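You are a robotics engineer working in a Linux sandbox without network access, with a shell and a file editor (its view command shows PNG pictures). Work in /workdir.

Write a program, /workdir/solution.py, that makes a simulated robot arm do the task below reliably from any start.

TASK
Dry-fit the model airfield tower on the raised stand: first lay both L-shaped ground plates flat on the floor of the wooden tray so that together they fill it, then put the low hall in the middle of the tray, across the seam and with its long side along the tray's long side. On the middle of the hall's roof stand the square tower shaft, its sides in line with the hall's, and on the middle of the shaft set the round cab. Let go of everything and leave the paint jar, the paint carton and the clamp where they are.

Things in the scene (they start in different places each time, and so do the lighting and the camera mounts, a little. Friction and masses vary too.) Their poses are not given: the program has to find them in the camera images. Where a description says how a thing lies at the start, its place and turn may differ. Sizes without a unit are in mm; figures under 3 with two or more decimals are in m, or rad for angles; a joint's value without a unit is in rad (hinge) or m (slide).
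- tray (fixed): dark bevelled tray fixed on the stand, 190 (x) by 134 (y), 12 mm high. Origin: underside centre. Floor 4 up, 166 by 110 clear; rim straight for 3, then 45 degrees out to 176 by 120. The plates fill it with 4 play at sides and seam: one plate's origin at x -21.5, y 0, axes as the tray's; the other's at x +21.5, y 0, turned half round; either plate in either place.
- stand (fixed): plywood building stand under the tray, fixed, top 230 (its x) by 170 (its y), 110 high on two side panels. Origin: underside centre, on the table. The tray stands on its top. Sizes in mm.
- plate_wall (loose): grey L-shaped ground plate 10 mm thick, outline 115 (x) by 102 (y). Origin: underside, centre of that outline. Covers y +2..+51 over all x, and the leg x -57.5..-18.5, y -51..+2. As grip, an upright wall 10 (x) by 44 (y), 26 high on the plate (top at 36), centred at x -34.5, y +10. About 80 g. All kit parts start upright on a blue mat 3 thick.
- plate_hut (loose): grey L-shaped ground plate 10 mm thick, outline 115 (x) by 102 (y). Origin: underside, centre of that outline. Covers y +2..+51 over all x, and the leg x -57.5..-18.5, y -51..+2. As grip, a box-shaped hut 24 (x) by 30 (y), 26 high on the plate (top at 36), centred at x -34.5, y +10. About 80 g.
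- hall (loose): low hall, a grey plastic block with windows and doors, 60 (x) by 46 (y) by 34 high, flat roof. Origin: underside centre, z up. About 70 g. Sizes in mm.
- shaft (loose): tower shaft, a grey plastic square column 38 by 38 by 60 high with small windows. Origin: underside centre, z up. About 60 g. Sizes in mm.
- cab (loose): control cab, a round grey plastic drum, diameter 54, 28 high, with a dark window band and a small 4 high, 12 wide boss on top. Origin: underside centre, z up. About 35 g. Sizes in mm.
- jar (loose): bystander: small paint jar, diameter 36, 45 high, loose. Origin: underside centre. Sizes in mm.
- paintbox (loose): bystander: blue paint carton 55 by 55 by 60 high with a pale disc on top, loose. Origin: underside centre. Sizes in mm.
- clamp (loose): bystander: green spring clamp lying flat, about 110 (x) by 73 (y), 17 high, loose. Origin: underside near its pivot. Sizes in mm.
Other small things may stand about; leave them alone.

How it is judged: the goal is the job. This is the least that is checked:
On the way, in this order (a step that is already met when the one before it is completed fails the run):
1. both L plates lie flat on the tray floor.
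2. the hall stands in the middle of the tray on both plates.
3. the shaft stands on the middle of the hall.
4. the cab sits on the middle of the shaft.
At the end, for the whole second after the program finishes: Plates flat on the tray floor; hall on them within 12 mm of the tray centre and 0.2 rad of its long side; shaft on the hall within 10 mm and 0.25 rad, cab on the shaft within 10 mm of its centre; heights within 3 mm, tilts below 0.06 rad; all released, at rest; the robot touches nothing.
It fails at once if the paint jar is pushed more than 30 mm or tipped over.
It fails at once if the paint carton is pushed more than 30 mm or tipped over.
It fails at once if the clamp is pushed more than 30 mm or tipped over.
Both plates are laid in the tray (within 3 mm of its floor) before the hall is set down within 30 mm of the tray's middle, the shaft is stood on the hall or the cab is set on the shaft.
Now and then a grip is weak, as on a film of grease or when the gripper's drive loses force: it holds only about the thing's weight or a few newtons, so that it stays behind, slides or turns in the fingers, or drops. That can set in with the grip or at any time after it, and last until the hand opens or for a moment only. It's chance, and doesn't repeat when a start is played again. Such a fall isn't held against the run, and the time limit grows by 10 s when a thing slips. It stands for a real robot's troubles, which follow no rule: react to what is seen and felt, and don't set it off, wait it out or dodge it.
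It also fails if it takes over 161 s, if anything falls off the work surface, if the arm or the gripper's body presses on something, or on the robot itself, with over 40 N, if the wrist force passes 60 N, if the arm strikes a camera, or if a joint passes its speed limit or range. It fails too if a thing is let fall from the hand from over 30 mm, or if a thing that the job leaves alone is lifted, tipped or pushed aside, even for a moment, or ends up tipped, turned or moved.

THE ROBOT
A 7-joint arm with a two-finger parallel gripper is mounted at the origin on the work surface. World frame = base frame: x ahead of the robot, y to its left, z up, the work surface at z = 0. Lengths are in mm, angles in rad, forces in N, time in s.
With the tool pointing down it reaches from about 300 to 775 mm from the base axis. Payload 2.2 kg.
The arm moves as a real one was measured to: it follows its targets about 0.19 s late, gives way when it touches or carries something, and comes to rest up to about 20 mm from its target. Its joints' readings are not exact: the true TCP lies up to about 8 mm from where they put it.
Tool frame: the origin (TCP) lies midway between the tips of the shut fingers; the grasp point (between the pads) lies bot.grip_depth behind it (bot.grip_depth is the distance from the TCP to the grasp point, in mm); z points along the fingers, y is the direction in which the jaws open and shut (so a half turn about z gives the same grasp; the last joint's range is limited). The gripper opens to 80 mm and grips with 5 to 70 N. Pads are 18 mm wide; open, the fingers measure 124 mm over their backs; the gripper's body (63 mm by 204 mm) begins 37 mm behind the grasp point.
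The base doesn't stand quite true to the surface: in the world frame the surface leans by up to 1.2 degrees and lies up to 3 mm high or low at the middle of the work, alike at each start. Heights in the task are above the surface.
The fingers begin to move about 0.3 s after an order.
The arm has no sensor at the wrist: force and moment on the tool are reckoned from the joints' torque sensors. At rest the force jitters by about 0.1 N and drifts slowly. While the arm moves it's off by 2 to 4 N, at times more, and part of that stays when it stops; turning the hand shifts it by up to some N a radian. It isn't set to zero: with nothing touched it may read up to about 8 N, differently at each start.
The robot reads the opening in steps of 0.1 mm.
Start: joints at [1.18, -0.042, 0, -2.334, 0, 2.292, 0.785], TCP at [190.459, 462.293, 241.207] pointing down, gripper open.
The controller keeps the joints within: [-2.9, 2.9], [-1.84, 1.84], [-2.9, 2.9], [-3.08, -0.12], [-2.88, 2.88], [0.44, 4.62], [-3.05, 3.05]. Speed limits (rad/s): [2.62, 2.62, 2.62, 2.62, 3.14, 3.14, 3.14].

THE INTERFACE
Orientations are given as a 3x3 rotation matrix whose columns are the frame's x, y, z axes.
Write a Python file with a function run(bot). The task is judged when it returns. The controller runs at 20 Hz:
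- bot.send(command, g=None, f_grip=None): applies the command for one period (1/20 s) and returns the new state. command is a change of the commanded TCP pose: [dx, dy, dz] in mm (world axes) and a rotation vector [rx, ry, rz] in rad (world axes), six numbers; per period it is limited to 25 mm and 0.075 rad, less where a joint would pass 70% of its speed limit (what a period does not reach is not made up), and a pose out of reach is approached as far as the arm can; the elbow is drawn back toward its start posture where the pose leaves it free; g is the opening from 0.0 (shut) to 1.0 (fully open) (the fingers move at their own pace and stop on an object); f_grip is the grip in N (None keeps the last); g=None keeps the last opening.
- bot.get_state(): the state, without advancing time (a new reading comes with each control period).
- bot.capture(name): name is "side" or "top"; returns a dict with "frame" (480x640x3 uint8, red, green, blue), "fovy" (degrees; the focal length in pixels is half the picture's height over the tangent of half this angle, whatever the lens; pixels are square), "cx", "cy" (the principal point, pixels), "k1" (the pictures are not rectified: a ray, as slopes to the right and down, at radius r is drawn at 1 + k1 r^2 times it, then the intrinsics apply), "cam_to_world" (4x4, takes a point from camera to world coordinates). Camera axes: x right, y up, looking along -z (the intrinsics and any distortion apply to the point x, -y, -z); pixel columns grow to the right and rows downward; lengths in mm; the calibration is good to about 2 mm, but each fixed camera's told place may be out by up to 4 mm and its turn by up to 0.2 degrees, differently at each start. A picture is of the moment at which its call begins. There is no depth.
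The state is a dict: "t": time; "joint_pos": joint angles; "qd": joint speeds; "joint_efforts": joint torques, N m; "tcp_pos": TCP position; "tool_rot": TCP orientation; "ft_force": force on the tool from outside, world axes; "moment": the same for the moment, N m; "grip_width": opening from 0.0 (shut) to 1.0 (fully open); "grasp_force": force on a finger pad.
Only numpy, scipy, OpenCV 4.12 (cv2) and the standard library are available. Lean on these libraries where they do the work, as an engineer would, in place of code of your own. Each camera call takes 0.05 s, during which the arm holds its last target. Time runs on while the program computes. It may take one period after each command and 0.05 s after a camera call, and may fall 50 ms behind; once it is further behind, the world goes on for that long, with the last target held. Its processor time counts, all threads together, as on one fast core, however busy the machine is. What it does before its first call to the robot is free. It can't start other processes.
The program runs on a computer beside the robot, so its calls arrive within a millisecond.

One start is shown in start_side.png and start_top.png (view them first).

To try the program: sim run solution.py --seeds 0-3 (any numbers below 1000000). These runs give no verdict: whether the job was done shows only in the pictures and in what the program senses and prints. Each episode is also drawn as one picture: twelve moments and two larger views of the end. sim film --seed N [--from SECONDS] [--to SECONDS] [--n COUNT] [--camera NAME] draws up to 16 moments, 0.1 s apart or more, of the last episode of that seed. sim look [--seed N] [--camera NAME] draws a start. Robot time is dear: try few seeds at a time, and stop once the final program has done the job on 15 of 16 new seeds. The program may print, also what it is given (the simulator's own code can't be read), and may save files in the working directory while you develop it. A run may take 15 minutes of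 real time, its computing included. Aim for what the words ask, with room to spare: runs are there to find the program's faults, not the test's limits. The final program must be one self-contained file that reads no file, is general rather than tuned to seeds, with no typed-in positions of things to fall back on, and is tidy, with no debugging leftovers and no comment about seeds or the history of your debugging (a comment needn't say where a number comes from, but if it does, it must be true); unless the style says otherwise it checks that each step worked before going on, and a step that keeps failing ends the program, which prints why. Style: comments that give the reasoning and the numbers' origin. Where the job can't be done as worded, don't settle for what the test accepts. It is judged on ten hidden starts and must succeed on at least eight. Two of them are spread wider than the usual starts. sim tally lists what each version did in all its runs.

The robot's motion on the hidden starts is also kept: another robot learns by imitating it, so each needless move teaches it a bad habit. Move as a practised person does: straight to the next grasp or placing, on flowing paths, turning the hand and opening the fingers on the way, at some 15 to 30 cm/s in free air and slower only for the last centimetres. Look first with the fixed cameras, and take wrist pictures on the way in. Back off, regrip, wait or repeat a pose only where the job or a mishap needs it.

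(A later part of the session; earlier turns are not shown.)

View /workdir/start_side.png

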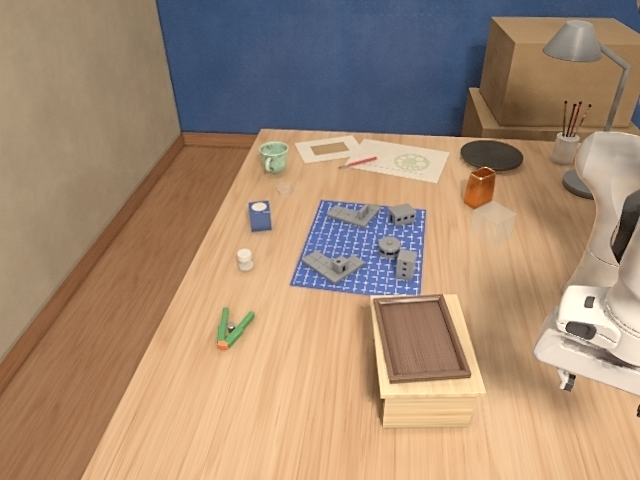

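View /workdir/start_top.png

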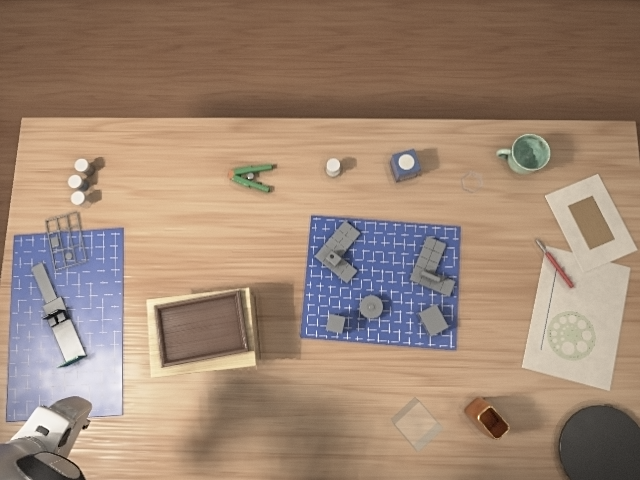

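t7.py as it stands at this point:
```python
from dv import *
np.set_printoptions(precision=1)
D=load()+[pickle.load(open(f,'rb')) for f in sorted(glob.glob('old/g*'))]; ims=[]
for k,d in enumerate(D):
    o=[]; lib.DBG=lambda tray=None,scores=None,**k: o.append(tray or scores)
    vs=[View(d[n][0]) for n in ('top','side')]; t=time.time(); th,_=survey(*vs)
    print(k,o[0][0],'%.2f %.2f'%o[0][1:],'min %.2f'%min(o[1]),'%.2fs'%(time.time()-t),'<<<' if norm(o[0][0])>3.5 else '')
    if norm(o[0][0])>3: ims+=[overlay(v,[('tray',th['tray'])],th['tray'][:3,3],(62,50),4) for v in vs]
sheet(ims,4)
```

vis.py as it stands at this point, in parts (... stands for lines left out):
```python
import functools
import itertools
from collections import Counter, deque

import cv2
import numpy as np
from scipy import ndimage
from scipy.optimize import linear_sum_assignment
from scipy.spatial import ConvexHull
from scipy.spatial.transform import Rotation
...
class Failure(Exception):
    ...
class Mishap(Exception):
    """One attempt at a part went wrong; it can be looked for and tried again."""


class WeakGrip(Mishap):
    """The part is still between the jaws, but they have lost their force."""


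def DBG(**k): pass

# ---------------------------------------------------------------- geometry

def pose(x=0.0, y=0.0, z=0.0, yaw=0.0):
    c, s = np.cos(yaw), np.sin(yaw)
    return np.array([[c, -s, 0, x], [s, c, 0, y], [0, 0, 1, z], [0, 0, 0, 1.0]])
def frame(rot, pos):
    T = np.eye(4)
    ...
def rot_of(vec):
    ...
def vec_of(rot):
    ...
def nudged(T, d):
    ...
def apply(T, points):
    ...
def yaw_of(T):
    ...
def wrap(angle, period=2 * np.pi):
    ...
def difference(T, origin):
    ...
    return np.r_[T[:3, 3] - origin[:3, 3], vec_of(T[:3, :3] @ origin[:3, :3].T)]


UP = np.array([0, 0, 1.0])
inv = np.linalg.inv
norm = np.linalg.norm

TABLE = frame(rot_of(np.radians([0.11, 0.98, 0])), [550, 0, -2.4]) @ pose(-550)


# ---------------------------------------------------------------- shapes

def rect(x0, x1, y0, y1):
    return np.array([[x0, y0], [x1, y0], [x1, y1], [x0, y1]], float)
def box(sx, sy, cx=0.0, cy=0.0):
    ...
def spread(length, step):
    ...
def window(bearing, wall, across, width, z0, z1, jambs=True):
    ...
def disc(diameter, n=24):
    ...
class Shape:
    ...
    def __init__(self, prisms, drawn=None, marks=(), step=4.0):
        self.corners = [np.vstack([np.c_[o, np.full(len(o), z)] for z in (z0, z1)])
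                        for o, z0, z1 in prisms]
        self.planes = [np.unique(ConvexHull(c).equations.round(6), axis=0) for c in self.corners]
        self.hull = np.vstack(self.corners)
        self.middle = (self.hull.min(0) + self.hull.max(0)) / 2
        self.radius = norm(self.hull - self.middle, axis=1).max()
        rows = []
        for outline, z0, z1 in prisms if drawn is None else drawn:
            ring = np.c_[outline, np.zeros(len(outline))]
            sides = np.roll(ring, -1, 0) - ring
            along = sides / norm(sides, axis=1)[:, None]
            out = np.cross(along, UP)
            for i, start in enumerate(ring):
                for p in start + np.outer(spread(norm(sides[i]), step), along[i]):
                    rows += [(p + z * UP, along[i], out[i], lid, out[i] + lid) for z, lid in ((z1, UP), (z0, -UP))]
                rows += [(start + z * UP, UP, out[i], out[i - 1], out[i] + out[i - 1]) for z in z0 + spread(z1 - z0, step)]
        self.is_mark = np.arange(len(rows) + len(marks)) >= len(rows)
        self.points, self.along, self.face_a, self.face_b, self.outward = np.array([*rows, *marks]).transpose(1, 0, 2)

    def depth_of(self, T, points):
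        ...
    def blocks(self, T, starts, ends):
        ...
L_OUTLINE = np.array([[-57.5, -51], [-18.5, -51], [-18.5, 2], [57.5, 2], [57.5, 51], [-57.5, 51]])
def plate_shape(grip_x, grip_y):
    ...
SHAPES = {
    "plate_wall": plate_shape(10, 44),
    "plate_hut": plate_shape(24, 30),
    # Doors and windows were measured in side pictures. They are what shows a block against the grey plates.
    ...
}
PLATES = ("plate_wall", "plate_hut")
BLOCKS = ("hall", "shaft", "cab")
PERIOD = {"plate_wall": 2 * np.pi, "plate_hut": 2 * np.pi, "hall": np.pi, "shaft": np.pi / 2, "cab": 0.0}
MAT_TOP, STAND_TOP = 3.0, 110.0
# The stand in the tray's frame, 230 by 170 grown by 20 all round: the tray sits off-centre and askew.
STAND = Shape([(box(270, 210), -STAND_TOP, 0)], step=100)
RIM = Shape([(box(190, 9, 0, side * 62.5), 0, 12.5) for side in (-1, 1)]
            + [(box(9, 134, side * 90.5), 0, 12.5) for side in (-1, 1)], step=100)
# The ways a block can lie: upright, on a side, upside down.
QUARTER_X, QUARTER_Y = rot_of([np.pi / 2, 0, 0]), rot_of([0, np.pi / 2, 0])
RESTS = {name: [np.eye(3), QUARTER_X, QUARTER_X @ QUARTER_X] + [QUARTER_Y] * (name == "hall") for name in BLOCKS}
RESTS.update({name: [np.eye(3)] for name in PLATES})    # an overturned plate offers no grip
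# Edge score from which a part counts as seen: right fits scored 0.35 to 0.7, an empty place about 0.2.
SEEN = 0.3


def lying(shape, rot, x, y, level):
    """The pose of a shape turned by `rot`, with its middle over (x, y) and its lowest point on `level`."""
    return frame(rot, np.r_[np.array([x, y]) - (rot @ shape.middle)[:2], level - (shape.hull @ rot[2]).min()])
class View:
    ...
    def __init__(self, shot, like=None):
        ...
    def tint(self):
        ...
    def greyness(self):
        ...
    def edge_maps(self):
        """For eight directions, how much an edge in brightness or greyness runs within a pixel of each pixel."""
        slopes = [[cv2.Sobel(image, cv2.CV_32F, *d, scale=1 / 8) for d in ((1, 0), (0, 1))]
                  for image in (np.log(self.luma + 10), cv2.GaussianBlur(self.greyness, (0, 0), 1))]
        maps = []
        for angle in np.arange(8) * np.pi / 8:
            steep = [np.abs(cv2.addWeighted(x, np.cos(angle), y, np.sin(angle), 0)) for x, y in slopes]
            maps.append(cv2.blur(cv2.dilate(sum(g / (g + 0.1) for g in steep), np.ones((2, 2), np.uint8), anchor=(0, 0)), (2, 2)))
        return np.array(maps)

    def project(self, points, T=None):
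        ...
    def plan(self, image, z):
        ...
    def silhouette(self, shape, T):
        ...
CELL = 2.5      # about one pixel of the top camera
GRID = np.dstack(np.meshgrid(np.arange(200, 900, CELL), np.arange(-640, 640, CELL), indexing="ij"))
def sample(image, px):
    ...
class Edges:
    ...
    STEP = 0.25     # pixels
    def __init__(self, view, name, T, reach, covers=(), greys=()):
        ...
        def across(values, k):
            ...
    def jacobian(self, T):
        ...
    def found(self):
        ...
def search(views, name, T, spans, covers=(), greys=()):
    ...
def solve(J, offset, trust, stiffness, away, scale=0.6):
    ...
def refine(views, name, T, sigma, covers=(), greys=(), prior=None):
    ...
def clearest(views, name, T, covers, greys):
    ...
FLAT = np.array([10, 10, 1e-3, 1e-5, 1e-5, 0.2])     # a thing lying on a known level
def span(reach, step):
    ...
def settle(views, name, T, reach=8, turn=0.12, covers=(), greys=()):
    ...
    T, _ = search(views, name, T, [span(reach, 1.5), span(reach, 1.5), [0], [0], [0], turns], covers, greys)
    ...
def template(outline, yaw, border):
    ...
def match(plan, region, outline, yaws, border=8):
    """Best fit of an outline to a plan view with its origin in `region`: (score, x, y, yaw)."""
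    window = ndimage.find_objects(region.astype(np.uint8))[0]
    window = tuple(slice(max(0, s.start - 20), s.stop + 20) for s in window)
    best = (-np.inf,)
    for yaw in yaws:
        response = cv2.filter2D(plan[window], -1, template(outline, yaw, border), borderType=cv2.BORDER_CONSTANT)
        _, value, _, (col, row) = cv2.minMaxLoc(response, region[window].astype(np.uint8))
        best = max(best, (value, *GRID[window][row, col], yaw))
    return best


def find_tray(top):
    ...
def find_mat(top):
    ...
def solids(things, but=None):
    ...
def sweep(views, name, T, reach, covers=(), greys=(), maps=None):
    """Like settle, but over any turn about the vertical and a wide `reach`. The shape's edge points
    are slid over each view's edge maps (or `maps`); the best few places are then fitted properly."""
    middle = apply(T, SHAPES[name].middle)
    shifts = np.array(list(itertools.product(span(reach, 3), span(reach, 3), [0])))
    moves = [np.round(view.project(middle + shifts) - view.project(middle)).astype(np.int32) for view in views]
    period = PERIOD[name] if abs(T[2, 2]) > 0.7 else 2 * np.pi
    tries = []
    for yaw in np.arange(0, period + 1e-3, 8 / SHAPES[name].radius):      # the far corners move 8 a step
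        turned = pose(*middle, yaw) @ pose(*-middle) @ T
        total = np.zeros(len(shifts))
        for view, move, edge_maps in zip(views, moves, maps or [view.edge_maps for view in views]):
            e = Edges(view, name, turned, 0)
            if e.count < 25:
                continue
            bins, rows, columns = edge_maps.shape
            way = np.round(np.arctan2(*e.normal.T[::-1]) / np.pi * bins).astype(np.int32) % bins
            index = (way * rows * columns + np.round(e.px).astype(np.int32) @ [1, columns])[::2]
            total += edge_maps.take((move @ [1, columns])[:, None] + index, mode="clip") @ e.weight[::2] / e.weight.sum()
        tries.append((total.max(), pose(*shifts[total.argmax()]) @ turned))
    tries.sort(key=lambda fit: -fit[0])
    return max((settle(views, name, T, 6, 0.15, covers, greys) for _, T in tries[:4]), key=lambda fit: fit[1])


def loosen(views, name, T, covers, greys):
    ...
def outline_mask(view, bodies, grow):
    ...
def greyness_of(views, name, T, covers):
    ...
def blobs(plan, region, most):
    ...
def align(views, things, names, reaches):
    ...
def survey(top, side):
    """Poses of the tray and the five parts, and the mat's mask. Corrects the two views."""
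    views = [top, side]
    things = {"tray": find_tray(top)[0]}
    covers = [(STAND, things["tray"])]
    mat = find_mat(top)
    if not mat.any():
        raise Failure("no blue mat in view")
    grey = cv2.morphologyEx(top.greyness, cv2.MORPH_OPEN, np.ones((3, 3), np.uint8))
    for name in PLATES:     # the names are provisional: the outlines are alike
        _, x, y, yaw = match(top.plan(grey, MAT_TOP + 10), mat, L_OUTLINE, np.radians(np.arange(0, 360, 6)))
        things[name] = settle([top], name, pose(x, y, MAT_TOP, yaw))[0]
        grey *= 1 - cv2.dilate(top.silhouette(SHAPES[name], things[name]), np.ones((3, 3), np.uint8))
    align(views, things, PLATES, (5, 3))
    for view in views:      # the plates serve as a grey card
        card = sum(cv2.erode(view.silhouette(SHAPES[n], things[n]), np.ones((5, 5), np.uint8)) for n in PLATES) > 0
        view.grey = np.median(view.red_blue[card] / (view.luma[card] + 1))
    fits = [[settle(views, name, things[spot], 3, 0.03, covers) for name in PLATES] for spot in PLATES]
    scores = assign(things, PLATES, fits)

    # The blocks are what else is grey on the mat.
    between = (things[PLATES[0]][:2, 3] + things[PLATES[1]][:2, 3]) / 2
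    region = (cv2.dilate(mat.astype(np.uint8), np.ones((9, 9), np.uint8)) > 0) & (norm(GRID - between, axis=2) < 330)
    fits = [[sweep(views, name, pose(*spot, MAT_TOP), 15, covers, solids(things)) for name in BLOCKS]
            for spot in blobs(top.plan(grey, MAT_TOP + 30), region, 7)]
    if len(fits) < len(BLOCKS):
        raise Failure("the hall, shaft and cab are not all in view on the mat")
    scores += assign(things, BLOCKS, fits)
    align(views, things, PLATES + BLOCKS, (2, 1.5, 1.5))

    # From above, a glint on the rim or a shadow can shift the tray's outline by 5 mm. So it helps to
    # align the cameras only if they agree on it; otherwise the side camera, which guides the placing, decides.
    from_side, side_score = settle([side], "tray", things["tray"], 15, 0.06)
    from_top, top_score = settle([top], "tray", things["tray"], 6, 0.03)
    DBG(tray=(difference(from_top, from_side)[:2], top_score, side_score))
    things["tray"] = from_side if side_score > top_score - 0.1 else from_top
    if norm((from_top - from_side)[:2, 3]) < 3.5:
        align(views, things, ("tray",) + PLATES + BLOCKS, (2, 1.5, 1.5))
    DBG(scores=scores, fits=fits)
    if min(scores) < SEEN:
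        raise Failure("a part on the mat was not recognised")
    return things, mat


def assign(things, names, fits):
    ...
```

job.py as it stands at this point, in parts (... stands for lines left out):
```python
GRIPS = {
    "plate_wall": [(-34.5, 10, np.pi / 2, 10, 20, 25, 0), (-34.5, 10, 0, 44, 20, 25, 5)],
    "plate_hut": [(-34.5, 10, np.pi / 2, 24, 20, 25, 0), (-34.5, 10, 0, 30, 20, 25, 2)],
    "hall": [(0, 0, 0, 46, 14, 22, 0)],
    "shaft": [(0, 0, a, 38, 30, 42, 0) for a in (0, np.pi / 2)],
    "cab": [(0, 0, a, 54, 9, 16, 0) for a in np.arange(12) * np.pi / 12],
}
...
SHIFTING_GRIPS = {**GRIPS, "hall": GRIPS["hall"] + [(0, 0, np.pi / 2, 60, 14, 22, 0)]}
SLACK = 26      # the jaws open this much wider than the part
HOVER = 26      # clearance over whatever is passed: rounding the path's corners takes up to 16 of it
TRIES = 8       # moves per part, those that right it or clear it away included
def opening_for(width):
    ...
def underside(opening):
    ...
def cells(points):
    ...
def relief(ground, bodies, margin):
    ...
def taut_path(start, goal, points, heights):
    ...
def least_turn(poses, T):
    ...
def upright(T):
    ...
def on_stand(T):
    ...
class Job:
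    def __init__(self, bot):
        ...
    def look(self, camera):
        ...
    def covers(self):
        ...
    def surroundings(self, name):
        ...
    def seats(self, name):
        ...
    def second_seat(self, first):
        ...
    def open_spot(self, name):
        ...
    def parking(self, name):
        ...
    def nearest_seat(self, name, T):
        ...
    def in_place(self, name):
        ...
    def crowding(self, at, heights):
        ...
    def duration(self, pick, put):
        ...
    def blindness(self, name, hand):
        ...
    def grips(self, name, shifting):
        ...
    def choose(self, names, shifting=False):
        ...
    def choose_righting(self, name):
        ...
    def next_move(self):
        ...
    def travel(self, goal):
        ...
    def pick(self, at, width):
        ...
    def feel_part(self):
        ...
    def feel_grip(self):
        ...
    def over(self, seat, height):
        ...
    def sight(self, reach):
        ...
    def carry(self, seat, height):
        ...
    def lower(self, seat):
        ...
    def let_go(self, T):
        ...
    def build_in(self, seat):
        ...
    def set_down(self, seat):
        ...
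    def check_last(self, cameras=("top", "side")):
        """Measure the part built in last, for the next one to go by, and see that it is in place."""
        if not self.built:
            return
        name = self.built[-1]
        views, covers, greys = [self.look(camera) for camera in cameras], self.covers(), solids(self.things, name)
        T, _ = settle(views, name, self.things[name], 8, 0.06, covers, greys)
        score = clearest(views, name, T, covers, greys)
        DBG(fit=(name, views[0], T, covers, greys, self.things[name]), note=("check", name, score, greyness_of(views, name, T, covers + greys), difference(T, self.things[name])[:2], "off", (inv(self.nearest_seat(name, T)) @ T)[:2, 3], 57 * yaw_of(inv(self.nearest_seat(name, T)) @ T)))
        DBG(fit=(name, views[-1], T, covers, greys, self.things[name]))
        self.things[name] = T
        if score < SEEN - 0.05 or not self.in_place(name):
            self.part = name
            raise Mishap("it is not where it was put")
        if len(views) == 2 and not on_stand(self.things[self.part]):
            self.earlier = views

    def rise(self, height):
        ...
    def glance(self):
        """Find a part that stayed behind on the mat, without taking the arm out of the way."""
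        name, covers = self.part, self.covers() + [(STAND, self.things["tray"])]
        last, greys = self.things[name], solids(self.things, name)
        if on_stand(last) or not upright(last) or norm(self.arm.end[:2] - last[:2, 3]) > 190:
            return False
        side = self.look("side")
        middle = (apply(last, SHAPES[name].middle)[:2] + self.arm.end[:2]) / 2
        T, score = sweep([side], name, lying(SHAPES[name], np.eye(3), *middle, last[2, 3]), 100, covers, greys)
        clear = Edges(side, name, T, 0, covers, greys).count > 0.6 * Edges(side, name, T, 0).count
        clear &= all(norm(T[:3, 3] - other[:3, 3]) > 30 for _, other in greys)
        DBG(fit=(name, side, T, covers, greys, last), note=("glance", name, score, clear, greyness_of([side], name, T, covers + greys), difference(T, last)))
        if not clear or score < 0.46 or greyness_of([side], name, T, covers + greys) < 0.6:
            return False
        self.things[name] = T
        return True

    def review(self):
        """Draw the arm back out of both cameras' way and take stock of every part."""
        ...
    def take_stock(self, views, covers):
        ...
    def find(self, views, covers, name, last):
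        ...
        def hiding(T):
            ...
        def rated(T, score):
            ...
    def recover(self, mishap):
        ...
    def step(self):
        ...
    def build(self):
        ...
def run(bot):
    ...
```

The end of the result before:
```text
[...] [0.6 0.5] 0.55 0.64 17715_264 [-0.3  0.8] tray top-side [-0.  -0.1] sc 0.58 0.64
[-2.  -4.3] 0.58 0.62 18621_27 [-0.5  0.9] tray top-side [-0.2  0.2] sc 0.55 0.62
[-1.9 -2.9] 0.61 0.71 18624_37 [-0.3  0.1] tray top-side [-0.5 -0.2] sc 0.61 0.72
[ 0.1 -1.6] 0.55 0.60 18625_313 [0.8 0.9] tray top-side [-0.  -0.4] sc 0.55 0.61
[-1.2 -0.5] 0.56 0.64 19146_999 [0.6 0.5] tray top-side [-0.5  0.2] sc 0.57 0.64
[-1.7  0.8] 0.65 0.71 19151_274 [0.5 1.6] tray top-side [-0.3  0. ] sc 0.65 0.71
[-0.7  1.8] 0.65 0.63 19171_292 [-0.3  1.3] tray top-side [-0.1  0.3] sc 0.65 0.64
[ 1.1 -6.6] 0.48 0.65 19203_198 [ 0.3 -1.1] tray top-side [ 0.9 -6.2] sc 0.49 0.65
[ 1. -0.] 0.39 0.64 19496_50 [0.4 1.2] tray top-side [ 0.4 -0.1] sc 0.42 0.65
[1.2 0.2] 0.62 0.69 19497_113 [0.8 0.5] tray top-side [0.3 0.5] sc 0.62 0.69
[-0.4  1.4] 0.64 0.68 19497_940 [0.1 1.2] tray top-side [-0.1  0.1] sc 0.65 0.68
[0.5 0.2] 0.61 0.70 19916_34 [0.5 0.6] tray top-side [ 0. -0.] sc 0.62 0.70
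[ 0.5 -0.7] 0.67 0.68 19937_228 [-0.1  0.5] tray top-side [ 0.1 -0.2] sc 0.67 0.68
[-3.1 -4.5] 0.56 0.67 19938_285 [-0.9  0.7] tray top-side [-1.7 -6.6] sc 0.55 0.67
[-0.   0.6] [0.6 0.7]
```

```bash
cd /workdir && python3 - <<'E'
def sub(f,a,b):
    s=open(f).read(); assert s.count(a)==1,(f,a,s.count(a)); open(f,'w').write(s.replace(a,b))
s=open('vis.py').read()
i=s.index('    # From above, a glint'); j=s.index('    DBG(scores=scores')
s=s[:i]+'''    # From above, a glint on the rim or a shadow can shift the tray's outline by up to 9 mm. The side
    # camera sees it better, and the short reach of the last alignment keeps those false edges out.
    from_side, side_score = settle([side], "tray", things["tray"], 15, 0.06)
    if side_score > tray_score - 0.1:
        things["tray"] = from_side
    align(views, things, ("tray",) + PLATES + BLOCKS, (2, 1.5, 1.5))
'''+s[j:]
open('vis.py','w').write(s)
sub('vis.py','''    things = {"tray": find_tray(top)[0]}
    covers = [(STAND, things["tray"])]
''','''    tray, tray_score = find_tray(top)
    if tray_score < SEEN:
        raise Failure("the tray was not recognised")
    things, covers = {"tray": tray}, [(STAND, tray)]
''')
sub('vis.py','''import functools
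import itertools
''','''"""Dry-fit the airfield tower: both plates into the tray, then hall, shaft and cab.

1. Survey. The parts' known shapes are fitted to edges in one picture from each fixed camera, and
   the cameras' poses are corrected until the two agree.
2. For each part: choose the grip and seat that cost least time and leave the hand room, go there on
   one smoothed path, and grip. While the jaws close, the cameras check the part placed before.
3. The joints misplace the hand by up to 8 mm and the plates have 4 mm of play, so the side camera
   measures the held part on its way down, and again when it has touched down, before it is let go.
4. A weak grip is renewed; a lost part is searched for, righted if need be, and fetched again.

Poses are 4x4 matrices in the table frame (z = 0 on the surface). Units: mm, rad, N, s.
"""
import functools
import itertools
''')
sub('vis.py','''TABLE = frame(''','''# The table in the base frame. Its lean and height, alike at each start, come from one fit to
# both cameras' pictures of twelve starts.
TABLE = frame(''')
sub('vis.py','''# Edge score from which a part counts as seen: right fits scored 0.35 to 0.7, an empty place about 0.2.''',
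'''# Edge score from which a part counts as seen: right fits mostly score 0.35 to 0.7, an empty place about 0.2.''')
sub('vis.py','''RIM = Shape(''','''# The tray's rim, for what it hides and for what cannot pass through it.
RIM = Shape(''')
sub('vis.py','''            maps.append(cv2.blur(cv2.dilate(sum(g / (g + 0.1) for g in steep), np.ones((2, 2), np.uint8), anchor=(0, 0)), (2, 2)))
''','''            edges = cv2.dilate(sum(g / (g + 0.1) for g in steep), np.ones((2, 2), np.uint8), anchor=(0, 0))
            maps.append(cv2.blur(edges, (2, 2)))
''')
sub('vis.py','''                rows += [(start + z * UP, UP, out[i], out[i - 1], out[i] + out[i - 1]) for z in z0 + spread(z1 - z0, step)]
''','''                rows += [(start + z * UP, UP, out[i], out[i - 1], out[i] + out[i - 1])
                         for z in z0 + spread(z1 - z0, step)]
''')
sub('vis.py','''            total += edge_maps.take((move @ [1, columns])[:, None] + index, mode="clip") @ e.weight[::2] / e.weight.sum()
''','''            hits = edge_maps.take((move @ [1, columns])[:, None] + index, mode="clip")
            total += hits @ e.weight[::2] / e.weight.sum()
''')
sub('vis.py','''    window = ndimage.find_objects(region.astype(np.uint8))[0]
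    window = tuple(slice(max(0, s.start - 20), s.stop + 20) for s in window)
    best = (-np.inf,)
    for yaw in yaws:
        response = cv2.filter2D(plan[window], -1, template(outline, yaw, border), borderType=cv2.BORDER_CONSTANT)
        _, value, _, (col, row) = cv2.minMaxLoc(response, region[window].astype(np.uint8))
        best = max(best, (value, *GRID[window][row, col], yaw))''','''    area = tuple(slice(max(0, s.start - 20), s.stop + 20) for s in ndimage.find_objects(region.astype(np.uint8))[0])
    best = (-np.inf,)
    for yaw in yaws:
        response = cv2.filter2D(plan[area], -1, template(outline, yaw, border), borderType=cv2.BORDER_CONSTANT)
        _, value, _, (col, row) = cv2.minMaxLoc(response, region[area].astype(np.uint8))
        best = max(best, (value, *GRID[area][row, col], yaw))''')
sub('vis.py','''def DBG(**k): pass

''','''def DBG(**k): pass
''')
sub('job.py','''        self.things[name] = T
        if score < SEEN - 0.05 or not self.in_place(name):
            self.part = name
            raise Mishap("it is not where it was put")
''','''        self.things[name] = T
        if score < SEEN - 0.05 or not self.in_place(name):
            self.part = name
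            raise Mishap("it is not where it was put")
        print(f"{name}: in place, {norm((T - self.nearest_seat(name, T))[:2, 3]):.1f} mm from its seat")
''')
E
cat > mk.sh <<'E'
cat vis.py arm.py job.py > lib.py; cat lib.py devtail.py > dev.py; grep -v DBG lib.py > solution.py
E
sh mk.sh; python3 -m pyflakes solution.py; awk 'length>120{print FILENAME": "FNR": "length}' solution.py; python3 t7.py 2>&1 | tail -1; sed -n '/^# -* planning/,$p' solution.py
```

```text
solution.py: 937: 126
solution.py: 1286: 121
TypeError: must be real number, not list
# ---------------------------------------------------------------- planning

# Ways to grip: centre (x, y), hand yaw in the part's frame, width between the pads, lowest and
# highest fingertip level, and a cost in seconds. A plate is best held across its x: its weight
# then lies in line with the jaws and cannot swing it about them.
GRIPS = {
    "plate_wall": [(-34.5, 10, np.pi / 2, 10, 20, 25, 0), (-34.5, 10, 0, 44, 20, 25, 5)],
    "plate_hut": [(-34.5, 10, np.pi / 2, 24, 20, 25, 0), (-34.5, 10, 0, 30, 20, 25, 2)],
    "hall": [(0, 0, 0, 46, 14, 22, 0)],
    "shaft": [(0, 0, a, 38, 30, 42, 0) for a in (0, np.pi / 2)],
    "cab": [(0, 0, a, 54, 9, 16, 0) for a in np.arange(12) * np.pi / 12],
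}
# Gripped by its ends the hall cannot be built in: the fingers would open against hut and wall.
SHIFTING_GRIPS = {**GRIPS, "hall": GRIPS["hall"] + [(0, 0, np.pi / 2, 60, 14, 22, 0)]}
SLACK = 26      # the jaws open this much wider than the part
HOVER = 26      # clearance over whatever is passed: rounding the path's corners takes up to 16 of it
TRIES = 8       # moves per part, those that right it or clear it away included


def opening_for(width):
    return min(80.0, width + SLACK)


def underside(opening):
    """Points on the underside of the fingers, the gripper's body and the wrist, in the hand frame."""
    fingers = [(x, side * (opening / 2 + y), z) for x in (-9, 9) for side in (-1, 1)
               for y, z in ((0, 0), (12, 0), (22, 20))]
    body = [(x, y, 45.8) for x in (-24, 0, 24) for y in np.linspace(-102, 102, 15)]
    return np.array(fingers + body + [(x, y, z) for x, y in disc(170, 12) for z in (135, 300)])


def cells(points):
    index = np.round((points[..., :2] - GRID[0, 0]) / CELL).astype(int).clip(0, np.array(GRID.shape[:2]) - 1)
    return index[..., 0], index[..., 1]


def relief(ground, bodies, margin):
    """A height map of the ground and the bodies, grown sideways by `margin`."""
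    heights = ground.copy()
    for shape, T in bodies:
        for corners in shape.corners:
            corners, patch = apply(T, corners), np.zeros_like(heights)
            hull = cv2.convexHull(np.c_[cells(corners)[::-1]].astype(np.int32))
            np.maximum(heights, cv2.fillConvexPoly(patch, hull, corners[:, 2].max()), heights)
    size = 2 * round(margin / CELL) + 1
    return cv2.dilate(heights, cv2.getStructuringElement(cv2.MORPH_ELLIPSE, (size, size)))


def taut_path(start, goal, points, heights):
    """Waypoints from start to goal: straight in plan, and from the side a string drawn taut
    over the levels at which `points` (hand frame) clear the height map."""
    share = np.linspace(0, 1, 31)
    path = np.linspace(start, goal, len(share))
    for c in path:
        at = apply(hand_pose(c), points)
        c[2] += max(0, (heights[cells(at)] + HOVER - at[:, 2]).max())
    outline = np.vstack([np.c_[share, path[:, 2]], [[0, -1e3], [1, -1e3]]])
    return path[sorted(i for i in ConvexHull(outline).vertices if i < len(share))]


def least_turn(poses, T):
    return min(poses, key=lambda other: abs(wrap(yaw_of(other) - yaw_of(T))))


def upright(T):
    return T[2, 2] > 0.8


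def on_stand(T):
    return T[2, 3] > STAND_TOP - 20


class Job:
    def __init__(self, bot):
        self.bot = bot
        self.first = {name: View(bot.capture(name)) for name in ("top", "side")}
        self.things, self.mat = survey(*self.first.values())    # where everything last stood
        self.homes = dict(self.things)
        self.earlier = list(self.first.values())                # the last pictures with all in order
        self.arm = Arm(bot)
        # What is to be left alone stands off the mat, so there the ground counts as rising
        # to the height of the paint carton.
        self.off_mat = (ndimage.distance_transform_edt(~self.mat) * CELL).astype(np.float32)
        self.ground = ((self.off_mat - 25) * 2).clip(MAT_TOP, 60)
        self.built = []
        self.part = None        # the part being fetched or carried
        self.held = None        # its pose in the hand frame, and the width it was gripped at
        self.held_width = None
        self.unseen = set()     # parts that could not be made out in the hand

    def look(self, camera):
        view = View(self.bot.capture(camera), self.first[camera])
        return view

    def covers(self):
        return self.arm.covers() + [(RIM, self.things["tray"])]

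    def surroundings(self, name):
        """A height map of what a hand that grips the part must miss, the stand apart.
        A part that has fallen off the mat has to be fetched, so there the ground counts as clear."""
        ground = self.ground.clip(None, MAT_TOP if self.off_mat[cells(self.things[name][:2, 3])] > 25 else None)
        return relief(ground, [(SHAPES["tray"], self.things["tray"]), *solids(self.things, name)], 6)

    # ---- where things belong

    def seats(self, name):
        """The poses in which the part may be built in."""
        tray = self.things["tray"]
        if name in PLATES:
            others = [self.things[n] for n in self.built if n in PLATES and n != name]
            if others:
                return [self.second_seat(others[0])]
            # 2 towards its own end, where the bevel forgives, which leaves more play for the second.
            return [tray @ pose(yaw=yaw) @ pose(-23.5, 0.5, 4) for yaw in (0, np.pi)]
        below, height, ways = {"hall": ("tray", 14, 2), "shaft": ("hall", 34, 4), "cab": ("shaft", 60, 12)}[name]
        return [self.things[below] @ pose(z=height, yaw=2 * np.pi * k / ways) for k in range(ways)]

    def second_seat(self, first):
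        """Midway between the first plate and the rim, and a little nearer the rim for its bevel."""
        tray = self.things["tray"]
        end = tray @ pose(yaw=np.pi * (abs(wrap(yaw_of(first) - yaw_of(tray))) < np.pi / 2))
        x, y = (inv(end) @ first)[:2, 3]
        # Seen from the free end, the second plate's origin may go out to x -25.5, y +4 before
        # it meets the rim, and in to x - 39, y - 4 before it meets the first plate.
        return end @ pose((x - 39 - 25.5) / 2 - 0.5, y / 2 + 0.5, 4, wrap(yaw_of(first) - yaw_of(end), np.pi) / 2)

    def open_spot(self, name):
        """A place on the mat with room all round, in easy reach and not far from the part."""
        free = relief(self.ground, solids(self.things, name), 0) + relief(0 * self.ground, [(STAND, self.things["tray"])], 35)
        room = ndimage.distance_transform_edt(self.mat & (free <= MAT_TOP)) * CELL
        merit = (room.clip(0, 80) - 0.1 * abs(norm(GRID, axis=2) - 520)
                 - 0.05 * norm(GRID - self.things[name][:2, 3], axis=2))
        return GRID[np.unravel_index(merit.argmax(), merit.shape)]

    def parking(self, name):
        """The poses in which the part may be put aside."""
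        if name in PLATES:
            return [self.homes[name]]
        spot = self.open_spot(name)
        return [pose(*spot, MAT_TOP, yaw) for yaw in np.arange(12) * np.pi / 6]

    def nearest_seat(self, name, T):
        return least_turn(self.seats(name), T)

    def in_place(self, name):
        """Whether the part stands where it belongs, with room to spare on the job's tolerances."""
        T = self.things[name]
        off = inv(self.nearest_seat(name, T)) @ T
        level = abs(off[2, 3]) < 2 and off[2, 2] > np.cos(0.03)
        if name in PLATES:      # flat on the floor, and not so far in that the other finds no room
            return level and -10 < off[0, 3] < 7 and abs(off[1, 3]) < 8 and abs(yaw_of(off)) < 0.1
        near = norm(off[:2, 3]) < (8.5 if name == "hall" else 7)     # 12 and 10 are allowed
        return level and near and (name == "cab" or abs(yaw_of(off)) < 0.12)

    # ---- choosing the moves

    def crowding(self, at, heights):
        """Cost in seconds of having the hand's points `at`: high for coming within 7 of anything
        known, growing with the depth into where the stand may be, mild for reaching out over
        the unknown beyond the mat."""
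        low = at[at[:, 2] < 110]
        return (0.5 * (heights[cells(at)] + 7 - at[:, 2]).clip(0).sum()
                + 0.5 * max(0, STAND.depth_of(self.things["tray"], at[at[:, 2] < STAND_TOP + 7]) + 13)
                + max(0, self.off_mat[cells(low)].max(initial=0) - 45) / 15)

    def duration(self, pick, put):
        """Seconds from here to `pick` and on to `put`, plus a penalty for nearing joint 7's limit."""
        legs = np.diff([self.arm.end, pick, put], axis=0)
        return (np.hypot(norm(legs[:, :2], axis=1) / FAST, legs[:, 5] / TURN_RATE).sum()
                + 20 * sum(max(0, abs(last_joint(c)) - 2.5) for c in (pick, put)))

    def blindness(self, name, hand):
        """Cost in seconds of what the side camera will miss when the part is placed with this hand pose."""
        eye = self.first["side"].T[:2, 3]
        sight = eye - hand[:2, 3]
        # Jaws that point at the camera hide a block behind the gripper's body, and much of a plate at
        # the tray's near end. That end is for the first plate, which shows well on the dark floor.
        far = norm(sight) > norm(eye - self.things["tray"][:2, 3])
        hidden = (hand[:2, 1] @ sight) ** 2 / (sight @ sight)
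        return 1.5 * hidden + 4 * (far and not self.built) if name in PLATES else 8 * hidden

    def grips(self, name, shifting):
        """The part's grips, each at its best height: (cost, hand pose in the part's frame, width).
        For merely shifting it the hand may also lean, which makes room beside the stand."""
        T, heights = self.things[name], self.surroundings(name)
        grips, leans = (SHIFTING_GRIPS, (0, -0.6, 0.6)) if shifting else (GRIPS, (0,))
        for (x, y, angle, width, low, high, cost), lean in itertools.product(grips[name], leans):
            about_pads = frame(rot_of([0, lean, 0]), self.bot.grip_depth * UP) @ pose(z=-self.bot.grip_depth)
            points = apply(about_pads, underside(opening_for(width)))
            # Grip low, unless a neighbour needs the gripper's body higher.
            crowding, z = min((self.crowding(apply(T @ pose(x, y, z, angle), points), heights) + 0.05 * (z - low), z)
                              for z in np.linspace(low, high, 4))
            yield cost + crowding + 2 * abs(lean), pose(x, y, z, angle) @ about_pads, width

    def choose(self, names, shifting=False):
        """The quickest safe way to build one of the parts in, or to shift it to open ground:
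        (cost, name, hand coordinates at the part, width, seat)."""
        options = []
        for name in names:
            seats = self.parking(name) if shifting else self.seats(name)
            for (cost, grip, width), flip in itertools.product(self.grips(name, shifting), (0, np.pi)):
                pick = within_range(self.things[name] @ grip @ pose(yaw=flip))
                for seat in seats:
                    put = seat @ grip @ pose(yaw=flip)
                    blindness = 0 if shifting else self.blindness(name, put)
                    options.append((cost + blindness + self.duration(pick, within_range(put)), name, pick, width, seat))
        return min(options, key=lambda option: option[0])

    def choose_righting(self, name):
        """A move, in the form `choose` gives, that turns a fallen block a quarter turn towards
        upright: gripped with the hand leaning 45 degrees one way, set on the mat leaning the other.
        Where there is no room for that, the block is first carried there as it lies."""
        T, shape, heights = self.things[name], SHAPES[name], self.surroundings(name)
        axes = [np.cross(T[:3, 2], UP)] if T[2, 2] > -0.7 else [T[:3, 1], -T[:3, 1]]
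        spot, middle = self.open_spot(name), apply(T, shape.middle)
        ways = [(-np.pi / 4, np.pi / 2, 0)]     # the hand's lean, the block's turn, a cost
        if norm(middle[:2] - spot) > 40:
            ways += [(lean, 0, 14) for lean in (0, -0.5, 0.5)]
        options = []
        for axis, (lean, turn, cost), flip, yaw in itertools.product(axes, ways, (0, np.pi), np.arange(12) * np.pi / 6):
            axis = axis * [1, 1, 0] / norm(axis[:2])
            rot = rot_of(lean * axis) @ pose(yaw=np.arctan2(-axis[0], axis[1]) + flip)[:3, :3]
            pick = frame(rot, middle + 6 * UP) @ pose(z=-self.bot.grip_depth)
            seat = lying(shape, pose(yaw=yaw)[:3, :3] @ rot_of(turn * axis) @ T[:3, :3], *spot, MAT_TOP)
            put = seat @ inv(T) @ pick
            # The arm leans its hand most easily with the wrist about 420 from the base axis.
            for hand in (pick, put):
                cost += (self.crowding(apply(hand, underside(80)), heights) + abs(last_joint(within_range(hand)))
                         + abs(norm(apply(hand, 320 * UP)[:2]) - 420) / 30)
            options.append((cost + self.duration(within_range(pick), within_range(put)),
                            name, within_range(pick), np.ptp(apply(T, shape.hull) @ axis), seat))
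        return min(options, key=lambda option: option[0])

    def next_move(self):
        """The next move, and whether it builds the part in."""
        due = [n for n in PLATES if n not in self.built] or [BLOCKS[len(self.built) - 2]]
        # After a mishap loose parts may lie on the stand: clear away all but the one that is due.
        strays = sorted((n for n in PLATES + BLOCKS if n not in self.built and on_stand(self.things[n])),
                        key=lambda n: -self.things[n][2, 3])
        clearing = len(strays) > 1 or bool(strays) and strays[0] not in due
        names = strays[:1] or due
        if not upright(self.things[names[0]]):
            return self.choose_righting(names[0])[1:], False
        if clearing:
            return self.choose(names, shifting=True)[1:], False
        cost, *move = self.choose(names)
        if cost > 16:           # moves with room for the hand cost 2 to 10
            shift_cost, name, at, width, seat = self.choose(names, shifting=True)
            if shift_cost < cost - 3 and norm((self.things[name] - seat)[:2, 3]) > 15:
                return (name, at, width, seat), False
        return move, True

    # ---- moving

    def travel(self, goal):
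        """Queue a path over everything to `goal` or, where that is too low, to right above it."""
        arm, carried = self.arm, self.part if self.held is not None else None
        points = underside(max(arm.opening, arm.width))
        if carried:
            points = np.vstack([points, apply(self.held, SHAPES[carried].points[::3])])
        bodies = [(shape, self.things["tray"]) for shape in (STAND, SHAPES["tray"])] + solids(self.things, carried)
        path = taut_path(arm.end, goal, points, relief(self.ground, bodies, 22))
        if path[0][2] > arm.end[2] + 1:
            arm.line(path[0], 180)
        for waypoint in path[1:]:
            arm.line(waypoint)

    def pick(self, at, width):
        arm, name = self.arm, self.part
< truncated lines 273-301 >
...")

    def feel_part(self):
        """The jaws close on where a part was."""
        if self.arm.width < self.held_width - 4:
            self.held = None
            self.arm.brake()
            raise Mishap("it slipped out of the hand")

    def feel_grip(self):
        """A grip that fades just after lifting is best renewed. Later on the seat is as near
        as any safe place, and the look before placing shows what the part has done."""
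        self.feel_part()
        moved = norm((self.arm.hand @ self.held - self.things[self.part])[:3, 3])
        if not self.arm.firm and moved < 70:
            self.arm.brake()
            raise WeakGrip("the grip went weak")

    def over(self, seat, height):
        """Hand coordinates that hold the part `height` above the seat."""
        return coords(pose(z=height) @ seat @ inv(self.held), self.arm.end[5])

    def sight(self, reach):
        """Correct the part's pose in the hand from a side picture (the arm hides it from above).
        One camera gives no depth, so the height stays as the grip and the joints tell it."""
        arm, name = self.arm, self.part
        covers, greys, guess = self.covers(), solids(self.things, name), arm.hand @ self.held
        view = self.look("side")
        grid = [span(reach, 1.5), span(reach, 1.5), [0], [0], [0], span(0.04, 0.02) if PERIOD[name] else [0]]
        sigma = np.array([6, 6, 0.1, 0.004, 0.004, 0.03])
        start, level_score = search([view], name, guess, grid, covers, greys)
        T, _ = refine([view], name, start, sigma, covers, greys, guess)
        if clearest([view], name, T, covers, greys) < SEEN + 0.03 or norm(difference(T, guess)[:2]) > 9:
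            # Further off than the arm's errors explain: it may have slid down between the pads.
            start, score = search([view], name, guess, [span(6, 2), span(4, 2), -np.arange(3, 26, 1.5), *grid[3:]],
                                  covers, greys)
            if score > level_score - 0.02:
                sigma[:3] = 3, 3, 15
                T, _ = refine([view], name, start, sigma, covers, greys, guess)
        score = clearest([view], name, T, covers, greys)
        if score < SEEN + 0.08 * (norm(difference(T, guess)[:2]) > 9):     # a surprise needs better evidence
            return False
        # Compared with both cameras' view after release, such fits lie about 1.5 too far from the camera.
        nearer = (view.T - T)[:2, 3]
        self.held = inv(arm.hand) @ pose(*1.5 * nearer / norm(nearer)) @ T
        return True

    def carry(self, seat, height):
        arm = self.arm
        arm.line(raised(arm.end, 18), 120)
        T, tray = arm.hand @ self.held, self.things["tray"]
        beside_stand = not on_stand(T) and STAND.depth_of(tray, apply(T, SHAPES[self.part].hull)) > 0
        if beside_stand and not self.mat[cells(T[:2, 3])]:
            away = (T - tray)[:2, 3]    # out from under the stand's top, which overhangs its panels
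            arm.line(arm.end + np.r_[45 * away / norm(away), 0, 0, 0, 0], 120)
        self.travel(within_range(pose(z=height + 4) @ seat @ inv(self.held)))
        arm.line(self.over(seat, height), 120)

    def lower(self, seat):
        """Set the part down; returns how far above the seat it seems to have stopped."""
        arm = self.arm
        # In weak jaws the part slides up instead of holding the hand up, so there is nothing to feel for.
        arm.touch_down(self.over(seat, -16 if arm.firm else -5))
        self.feel_part()
        high = (arm.hand @ self.held - seat)[2, 3]
        if high < -6 and not arm.firm:
            # The fingertips may have come down on a plate, and would drag it as they open.
            arm.line(raised(arm.end, 4), 40)
            arm.run(0.2)
        return high

    def let_go(self, T):
        self.things[self.part], self.held = T, None
        self.arm.opening = opening_for(self.arm.width)
        self.arm.release()

    def build_in(self, seat):
        arm, name = self.arm, self.part
        sill = 10 if name in PLATES else 0      # a plate must be in line before it passes the rim or its mate
        self.carry(seat, sill + 26)
        arm.line(self.over(seat, sill + 14), 35)
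        arm.run(0.5, self.feel_grip)
        # If it cannot be made out even after a fresh grip, the light is to blame and the joints must do.
        if not self.sight(12) and name not in self.unseen:
            self.unseen.add(name)
            raise Mishap("it does not sit in the hand as it was gripped")
        for again in (False, True):
            arm.line(self.over(seat, sill + 10), 50)
            if name in PLATES:
                arm.line(self.over(seat, sill + 3), 32)
                arm.run(0.45, self.feel_part)
                arm.wait(lambda: arm.on_target(2.2, 0.02), 1.0)
            high = self.lower(seat)
            caught = high > (5 if name in PLATES else np.inf)
            if not caught:      # it stands on the seat's level, which fixes the depth for the picture
                self.held[2, 3] -= (arm.hand @ self.held - seat)[2, 3]
            elif self.built and high > 7:       # on top of its mate: keep further from it
                seat = seat @ pose(-1.5, 1.5)
            self.sight(6)
            T = arm.hand @ self.held
            if again or not caught and (name in PLATES or norm(difference(T, seat)[:2]) < 4.5):
                break
            arm.soft = False
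            arm.line(raised(arm.end, sill + 10 - caught * high), 60)
        self.let_go(pose(*T[:2, 3], seat[2, 3], yaw_of(T)))
        if caught:
            raise Mishap("it stopped short of the tray's floor")
        self.built.append(name)

    def set_down(self, seat):
        """Put the part on open ground, where a few mm do not matter."""
        arm = self.arm
        if norm((arm.hand @ self.held - seat)[:2, 3]) > 40:
            self.carry(seat, 20)
        arm.line(self.over(seat, min(12, (arm.hand @ self.held - seat)[2, 3])), 80)
        arm.run(0.55, self.feel_part)
        self.lower(seat)
        self.let_go(seat)

    # ---- checking and recovering

    def check_last(self, cameras=("top", "side")):
        """Measure the part built in last, for the next one to go by, and see that it is in place."""
        if not self.built:
            return
        name = self.built[-1]
        views, covers, greys = [self.look(camera) for camera in cameras], self.covers(), solids(self.things, name)
        T, _ = settle(views, name, self.things[name], 8, 0.06, covers, greys)
        score = clearest(views, name, T, covers, greys)
        self.things[name] = T
        if score < SEEN - 0.05 or not self.in_place(name):
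            self.part = name
            raise Mishap("it is not where it was put")
        print(f"{name}: in place, {norm((T - self.nearest_seat(name, T))[:2, 3]):.1f} mm from its seat")
        if len(views) == 2 and not on_stand(self.things[self.part]):
            self.earlier = views

    def rise(self, height):
        self.arm.line(raised(self.arm.end, height), 180)

    def glance(self):
        """Find a part that stayed behind on the mat, without taking the arm out of the way."""
        name, covers = self.part, self.covers() + [(STAND, self.things["tray"])]
        last, greys = self.things[name], solids(self.things, name)
        if on_stand(last) or not upright(last) or norm(self.arm.end[:2] - last[:2, 3]) > 190:
            return False
        side = self.look("side")
        middle = (apply(last, SHAPES[name].middle)[:2] + self.arm.end[:2]) / 2
        T, score = sweep([side], name, lying(SHAPES[name], np.eye(3), *middle, last[2, 3]), 100, covers, greys)
        clear = Edges(side, name, T, 0, covers, greys).count > 0.6 * Edges(side, name, T, 0).count
        clear &= all(norm(T[:3, 3] - other[:3, 3]) > 30 for _, other in greys)
        if not clear or score < 0.46 or greyness_of([side], name, T, covers + greys) < 0.6:
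            return False
        self.things[name] = T
        return True

    def review(self):
        """Draw the arm back out of both cameras' way and take stock of every part."""
        arm = self.arm
        bearing = np.clip(np.arctan2(arm.end[1], arm.end[0]), -0.25, 0.25)
        # Across its bearing the gripper's body hides least from above.
        yaw = min((bearing, bearing + np.pi), key=lambda yaw: abs(yaw - arm.end[5]))
        self.travel(np.array([315 * np.cos(bearing), 315 * np.sin(bearing), 290, 0, 0, yaw]))
        arm.run()
        self.take_stock([self.look("top"), self.look("side")], self.covers())

    def take_stock(self, views, covers):
        lost = {self.part: self.things.pop(self.part)}
        for name in PLATES + BLOCKS:
            if name in self.things:
                hiding = covers + [(STAND, self.things["tray"])] * (not on_stand(self.things[name]))
                greys = solids(self.things, name)
                T, _ = settle(views, name, self.things[name], 9, 0.12, hiding, greys)
                score = clearest(views, name, T, hiding, greys)
                self.things[name] = T
                # A plate has many edges to show, and its joints can pass for some of them.
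                least_score, least_grey = (0.42, 0.8) if name in PLATES else (SEEN, 0.55)
                if score < least_score or greyness_of(views, name, T, hiding + greys) < least_grey:
                    lost[name] = self.things.pop(name)
        while lost:             # the surest first, so that one part is not taken for another
            (T, score), name = max(((self.find(views, covers, n, T), n) for n, T in lost.items()), key=lambda f: f[0][1])
            if score < SEEN:
                raise Failure(f"the {name} is lost, or lies so that it cannot be recognised")
            self.things[name] = T
            del lost[name]
        plates, self.built = sorted(PLATES, key=lambda n: n not in self.built), []
        for name in plates:
            self.built += [name] * bool(self.in_place(name))
        for count, name in enumerate(BLOCKS, 2):
            self.built += [name] * bool(len(self.built) == count and self.in_place(name))

    def find(self, views, covers, name, last):
        """Search for a part that may have fallen: wherever something grey has appeared on the table,
        and all over the stand, where grey on grey shows only by its edges."""
        top, shape, tray, greys = views[0], SHAPES[name], self.things["tray"], solids(self.things)
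        before = self.first["top"].greyness * ~outline_mask(top, solids(self.homes), 3)
        fresh = top.greyness * ~outline_mask(top, greys + covers, 1) * (1 - cv2.dilate(before, np.ones((3, 3))))
        fresh = cv2.morphologyEx(fresh, cv2.MORPH_OPEN, np.ones((3, 3), np.uint8))
        table = (norm(GRID, axis=2) < 820) & (relief(0 * self.ground, [(SHAPES["tray"], tray)], 0) == 0)
        # Places to search: x, y, level, reach.
        places = [(x, y, MAT_TOP * self.mat[cells(np.array([x, y]))], 60 if name in PLATES else 18)
                  for x, y in blobs(top.plan(fresh, 25), table, 3)]
        places += [(*tray[:2, 3], STAND_TOP + z, 105) for z in (4, 14)]
        places += [(*T[:2, 3], apply(T, below.hull)[:, 2].max(), 21) for below, T in greys
                   if name in BLOCKS and T[2, 3] > STAND_TOP + 10]

        def hiding(T):
            return covers + [(STAND, tray)] * (not on_stand(T))

        def rated(T, score):
            """A part is grey, does not pass through other things, and mostly lands the way it was held."""
            grey = min(1, greyness_of(views, name, T, hiding(T) + greys) / 0.65)
            sunk = max(other.depth_of(at, apply(T, shape.points)) for other, at in [(RIM, tray), *greys])
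            return T, score * grey ** 2 - 0.1 * (sunk > 3.5) - 0.03 * (not upright(T))

        # On the stand only edges that are new count, or the tray's and plates' would win.
        new = [(now.edge_maps - then.edge_maps).clip(0) for now, then in zip(views, self.earlier)]
        fits = [rated(*settle(views, name, last, 9, 0.12, hiding(last), greys))]
        for x, y, level, reach in places:
            if max(score for _, score in fits) > 0.52:      # beyond what wrong fits reach
                break
            fits += [rated(*sweep(views, name, lying(shape, rest, x, y, level), reach, hiding(pose(z=level)), greys,
                                  new if level > MAT_TOP else None)) for rest in RESTS[name]]
        # An upright part may lean on the rim or on another part; such a fit has to be clearly better.
        T, score = max(fits, key=lambda fit: (upright(fit[0]), fit[1]))
        leaning, better = rated(*loosen(views, name, T, hiding(T), greys))
        levels = apply(leaning, shape.hull)[:, 2]
        if np.abs(levels - apply(T, shape.hull)[:, 2]).max() > 4.5 and (on_stand(T) or levels.min() < MAT_TOP + 2):
            fits.append((leaning, better - 0.04))
        T, score = max(fits, key=lambda fit: fit[1])
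        return T, score

    def recover(self, mishap):
        arm = self.arm
        if self.held is not None:
            last = self.things[self.part]
            if isinstance(mishap, WeakGrip):
                self.set_down(last)
                return          # it is back where it was, between the open jaws
            from_mat = self.mat[cells(last[:2, 3])] and not on_stand(last)
            self.set_down(last if from_mat or not upright(last) else least_turn(self.parking(self.part), last))
        arm.opening = max(arm.opening, opening_for(max(arm.width, self.held_width or 0)))
        arm.release()
        if arm.end[2] < 100:
            self.rise(100 - arm.end[2])
            arm.run(0.1)
        if not self.glance():
            self.review()

    def step(self):
        (self.part, at, width, seat), building = self.next_move()
        self.pick(at, width)
        if building:
            # The check made while gripping has measured the part that this one goes by.
            self.build_in(self.nearest_seat(self.part, seat))
        else:
            self.set_down(seat)
            self.recover(None)
        if len(self.built) == 5:
            self.rise(70)
            self.arm.run(0.1)
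            self.check_last(["side"])

    def build(self):
        mishap, tries = None, Counter()
        while len(self.built) < 5 or mishap:
            try:
                if mishap:
                    self.recover(mishap)
                    mishap = None
                    continue
                self.step()
            except Mishap as problem:
                mishap = problem
                print(f"{self.part}: {mishap}")
            tries[self.part] += 1
            if tries[self.part] >= TRIES and (mishap or self.part not in self.built):
                raise Failure(f"the {self.part} is not in place after {TRIES} tries")
        self.arm.run()


def run(bot):
    try:
        Job(bot).build()
        print("The tower is built.")
    except Failure as failure:
        print("Stopped:", failure)
```

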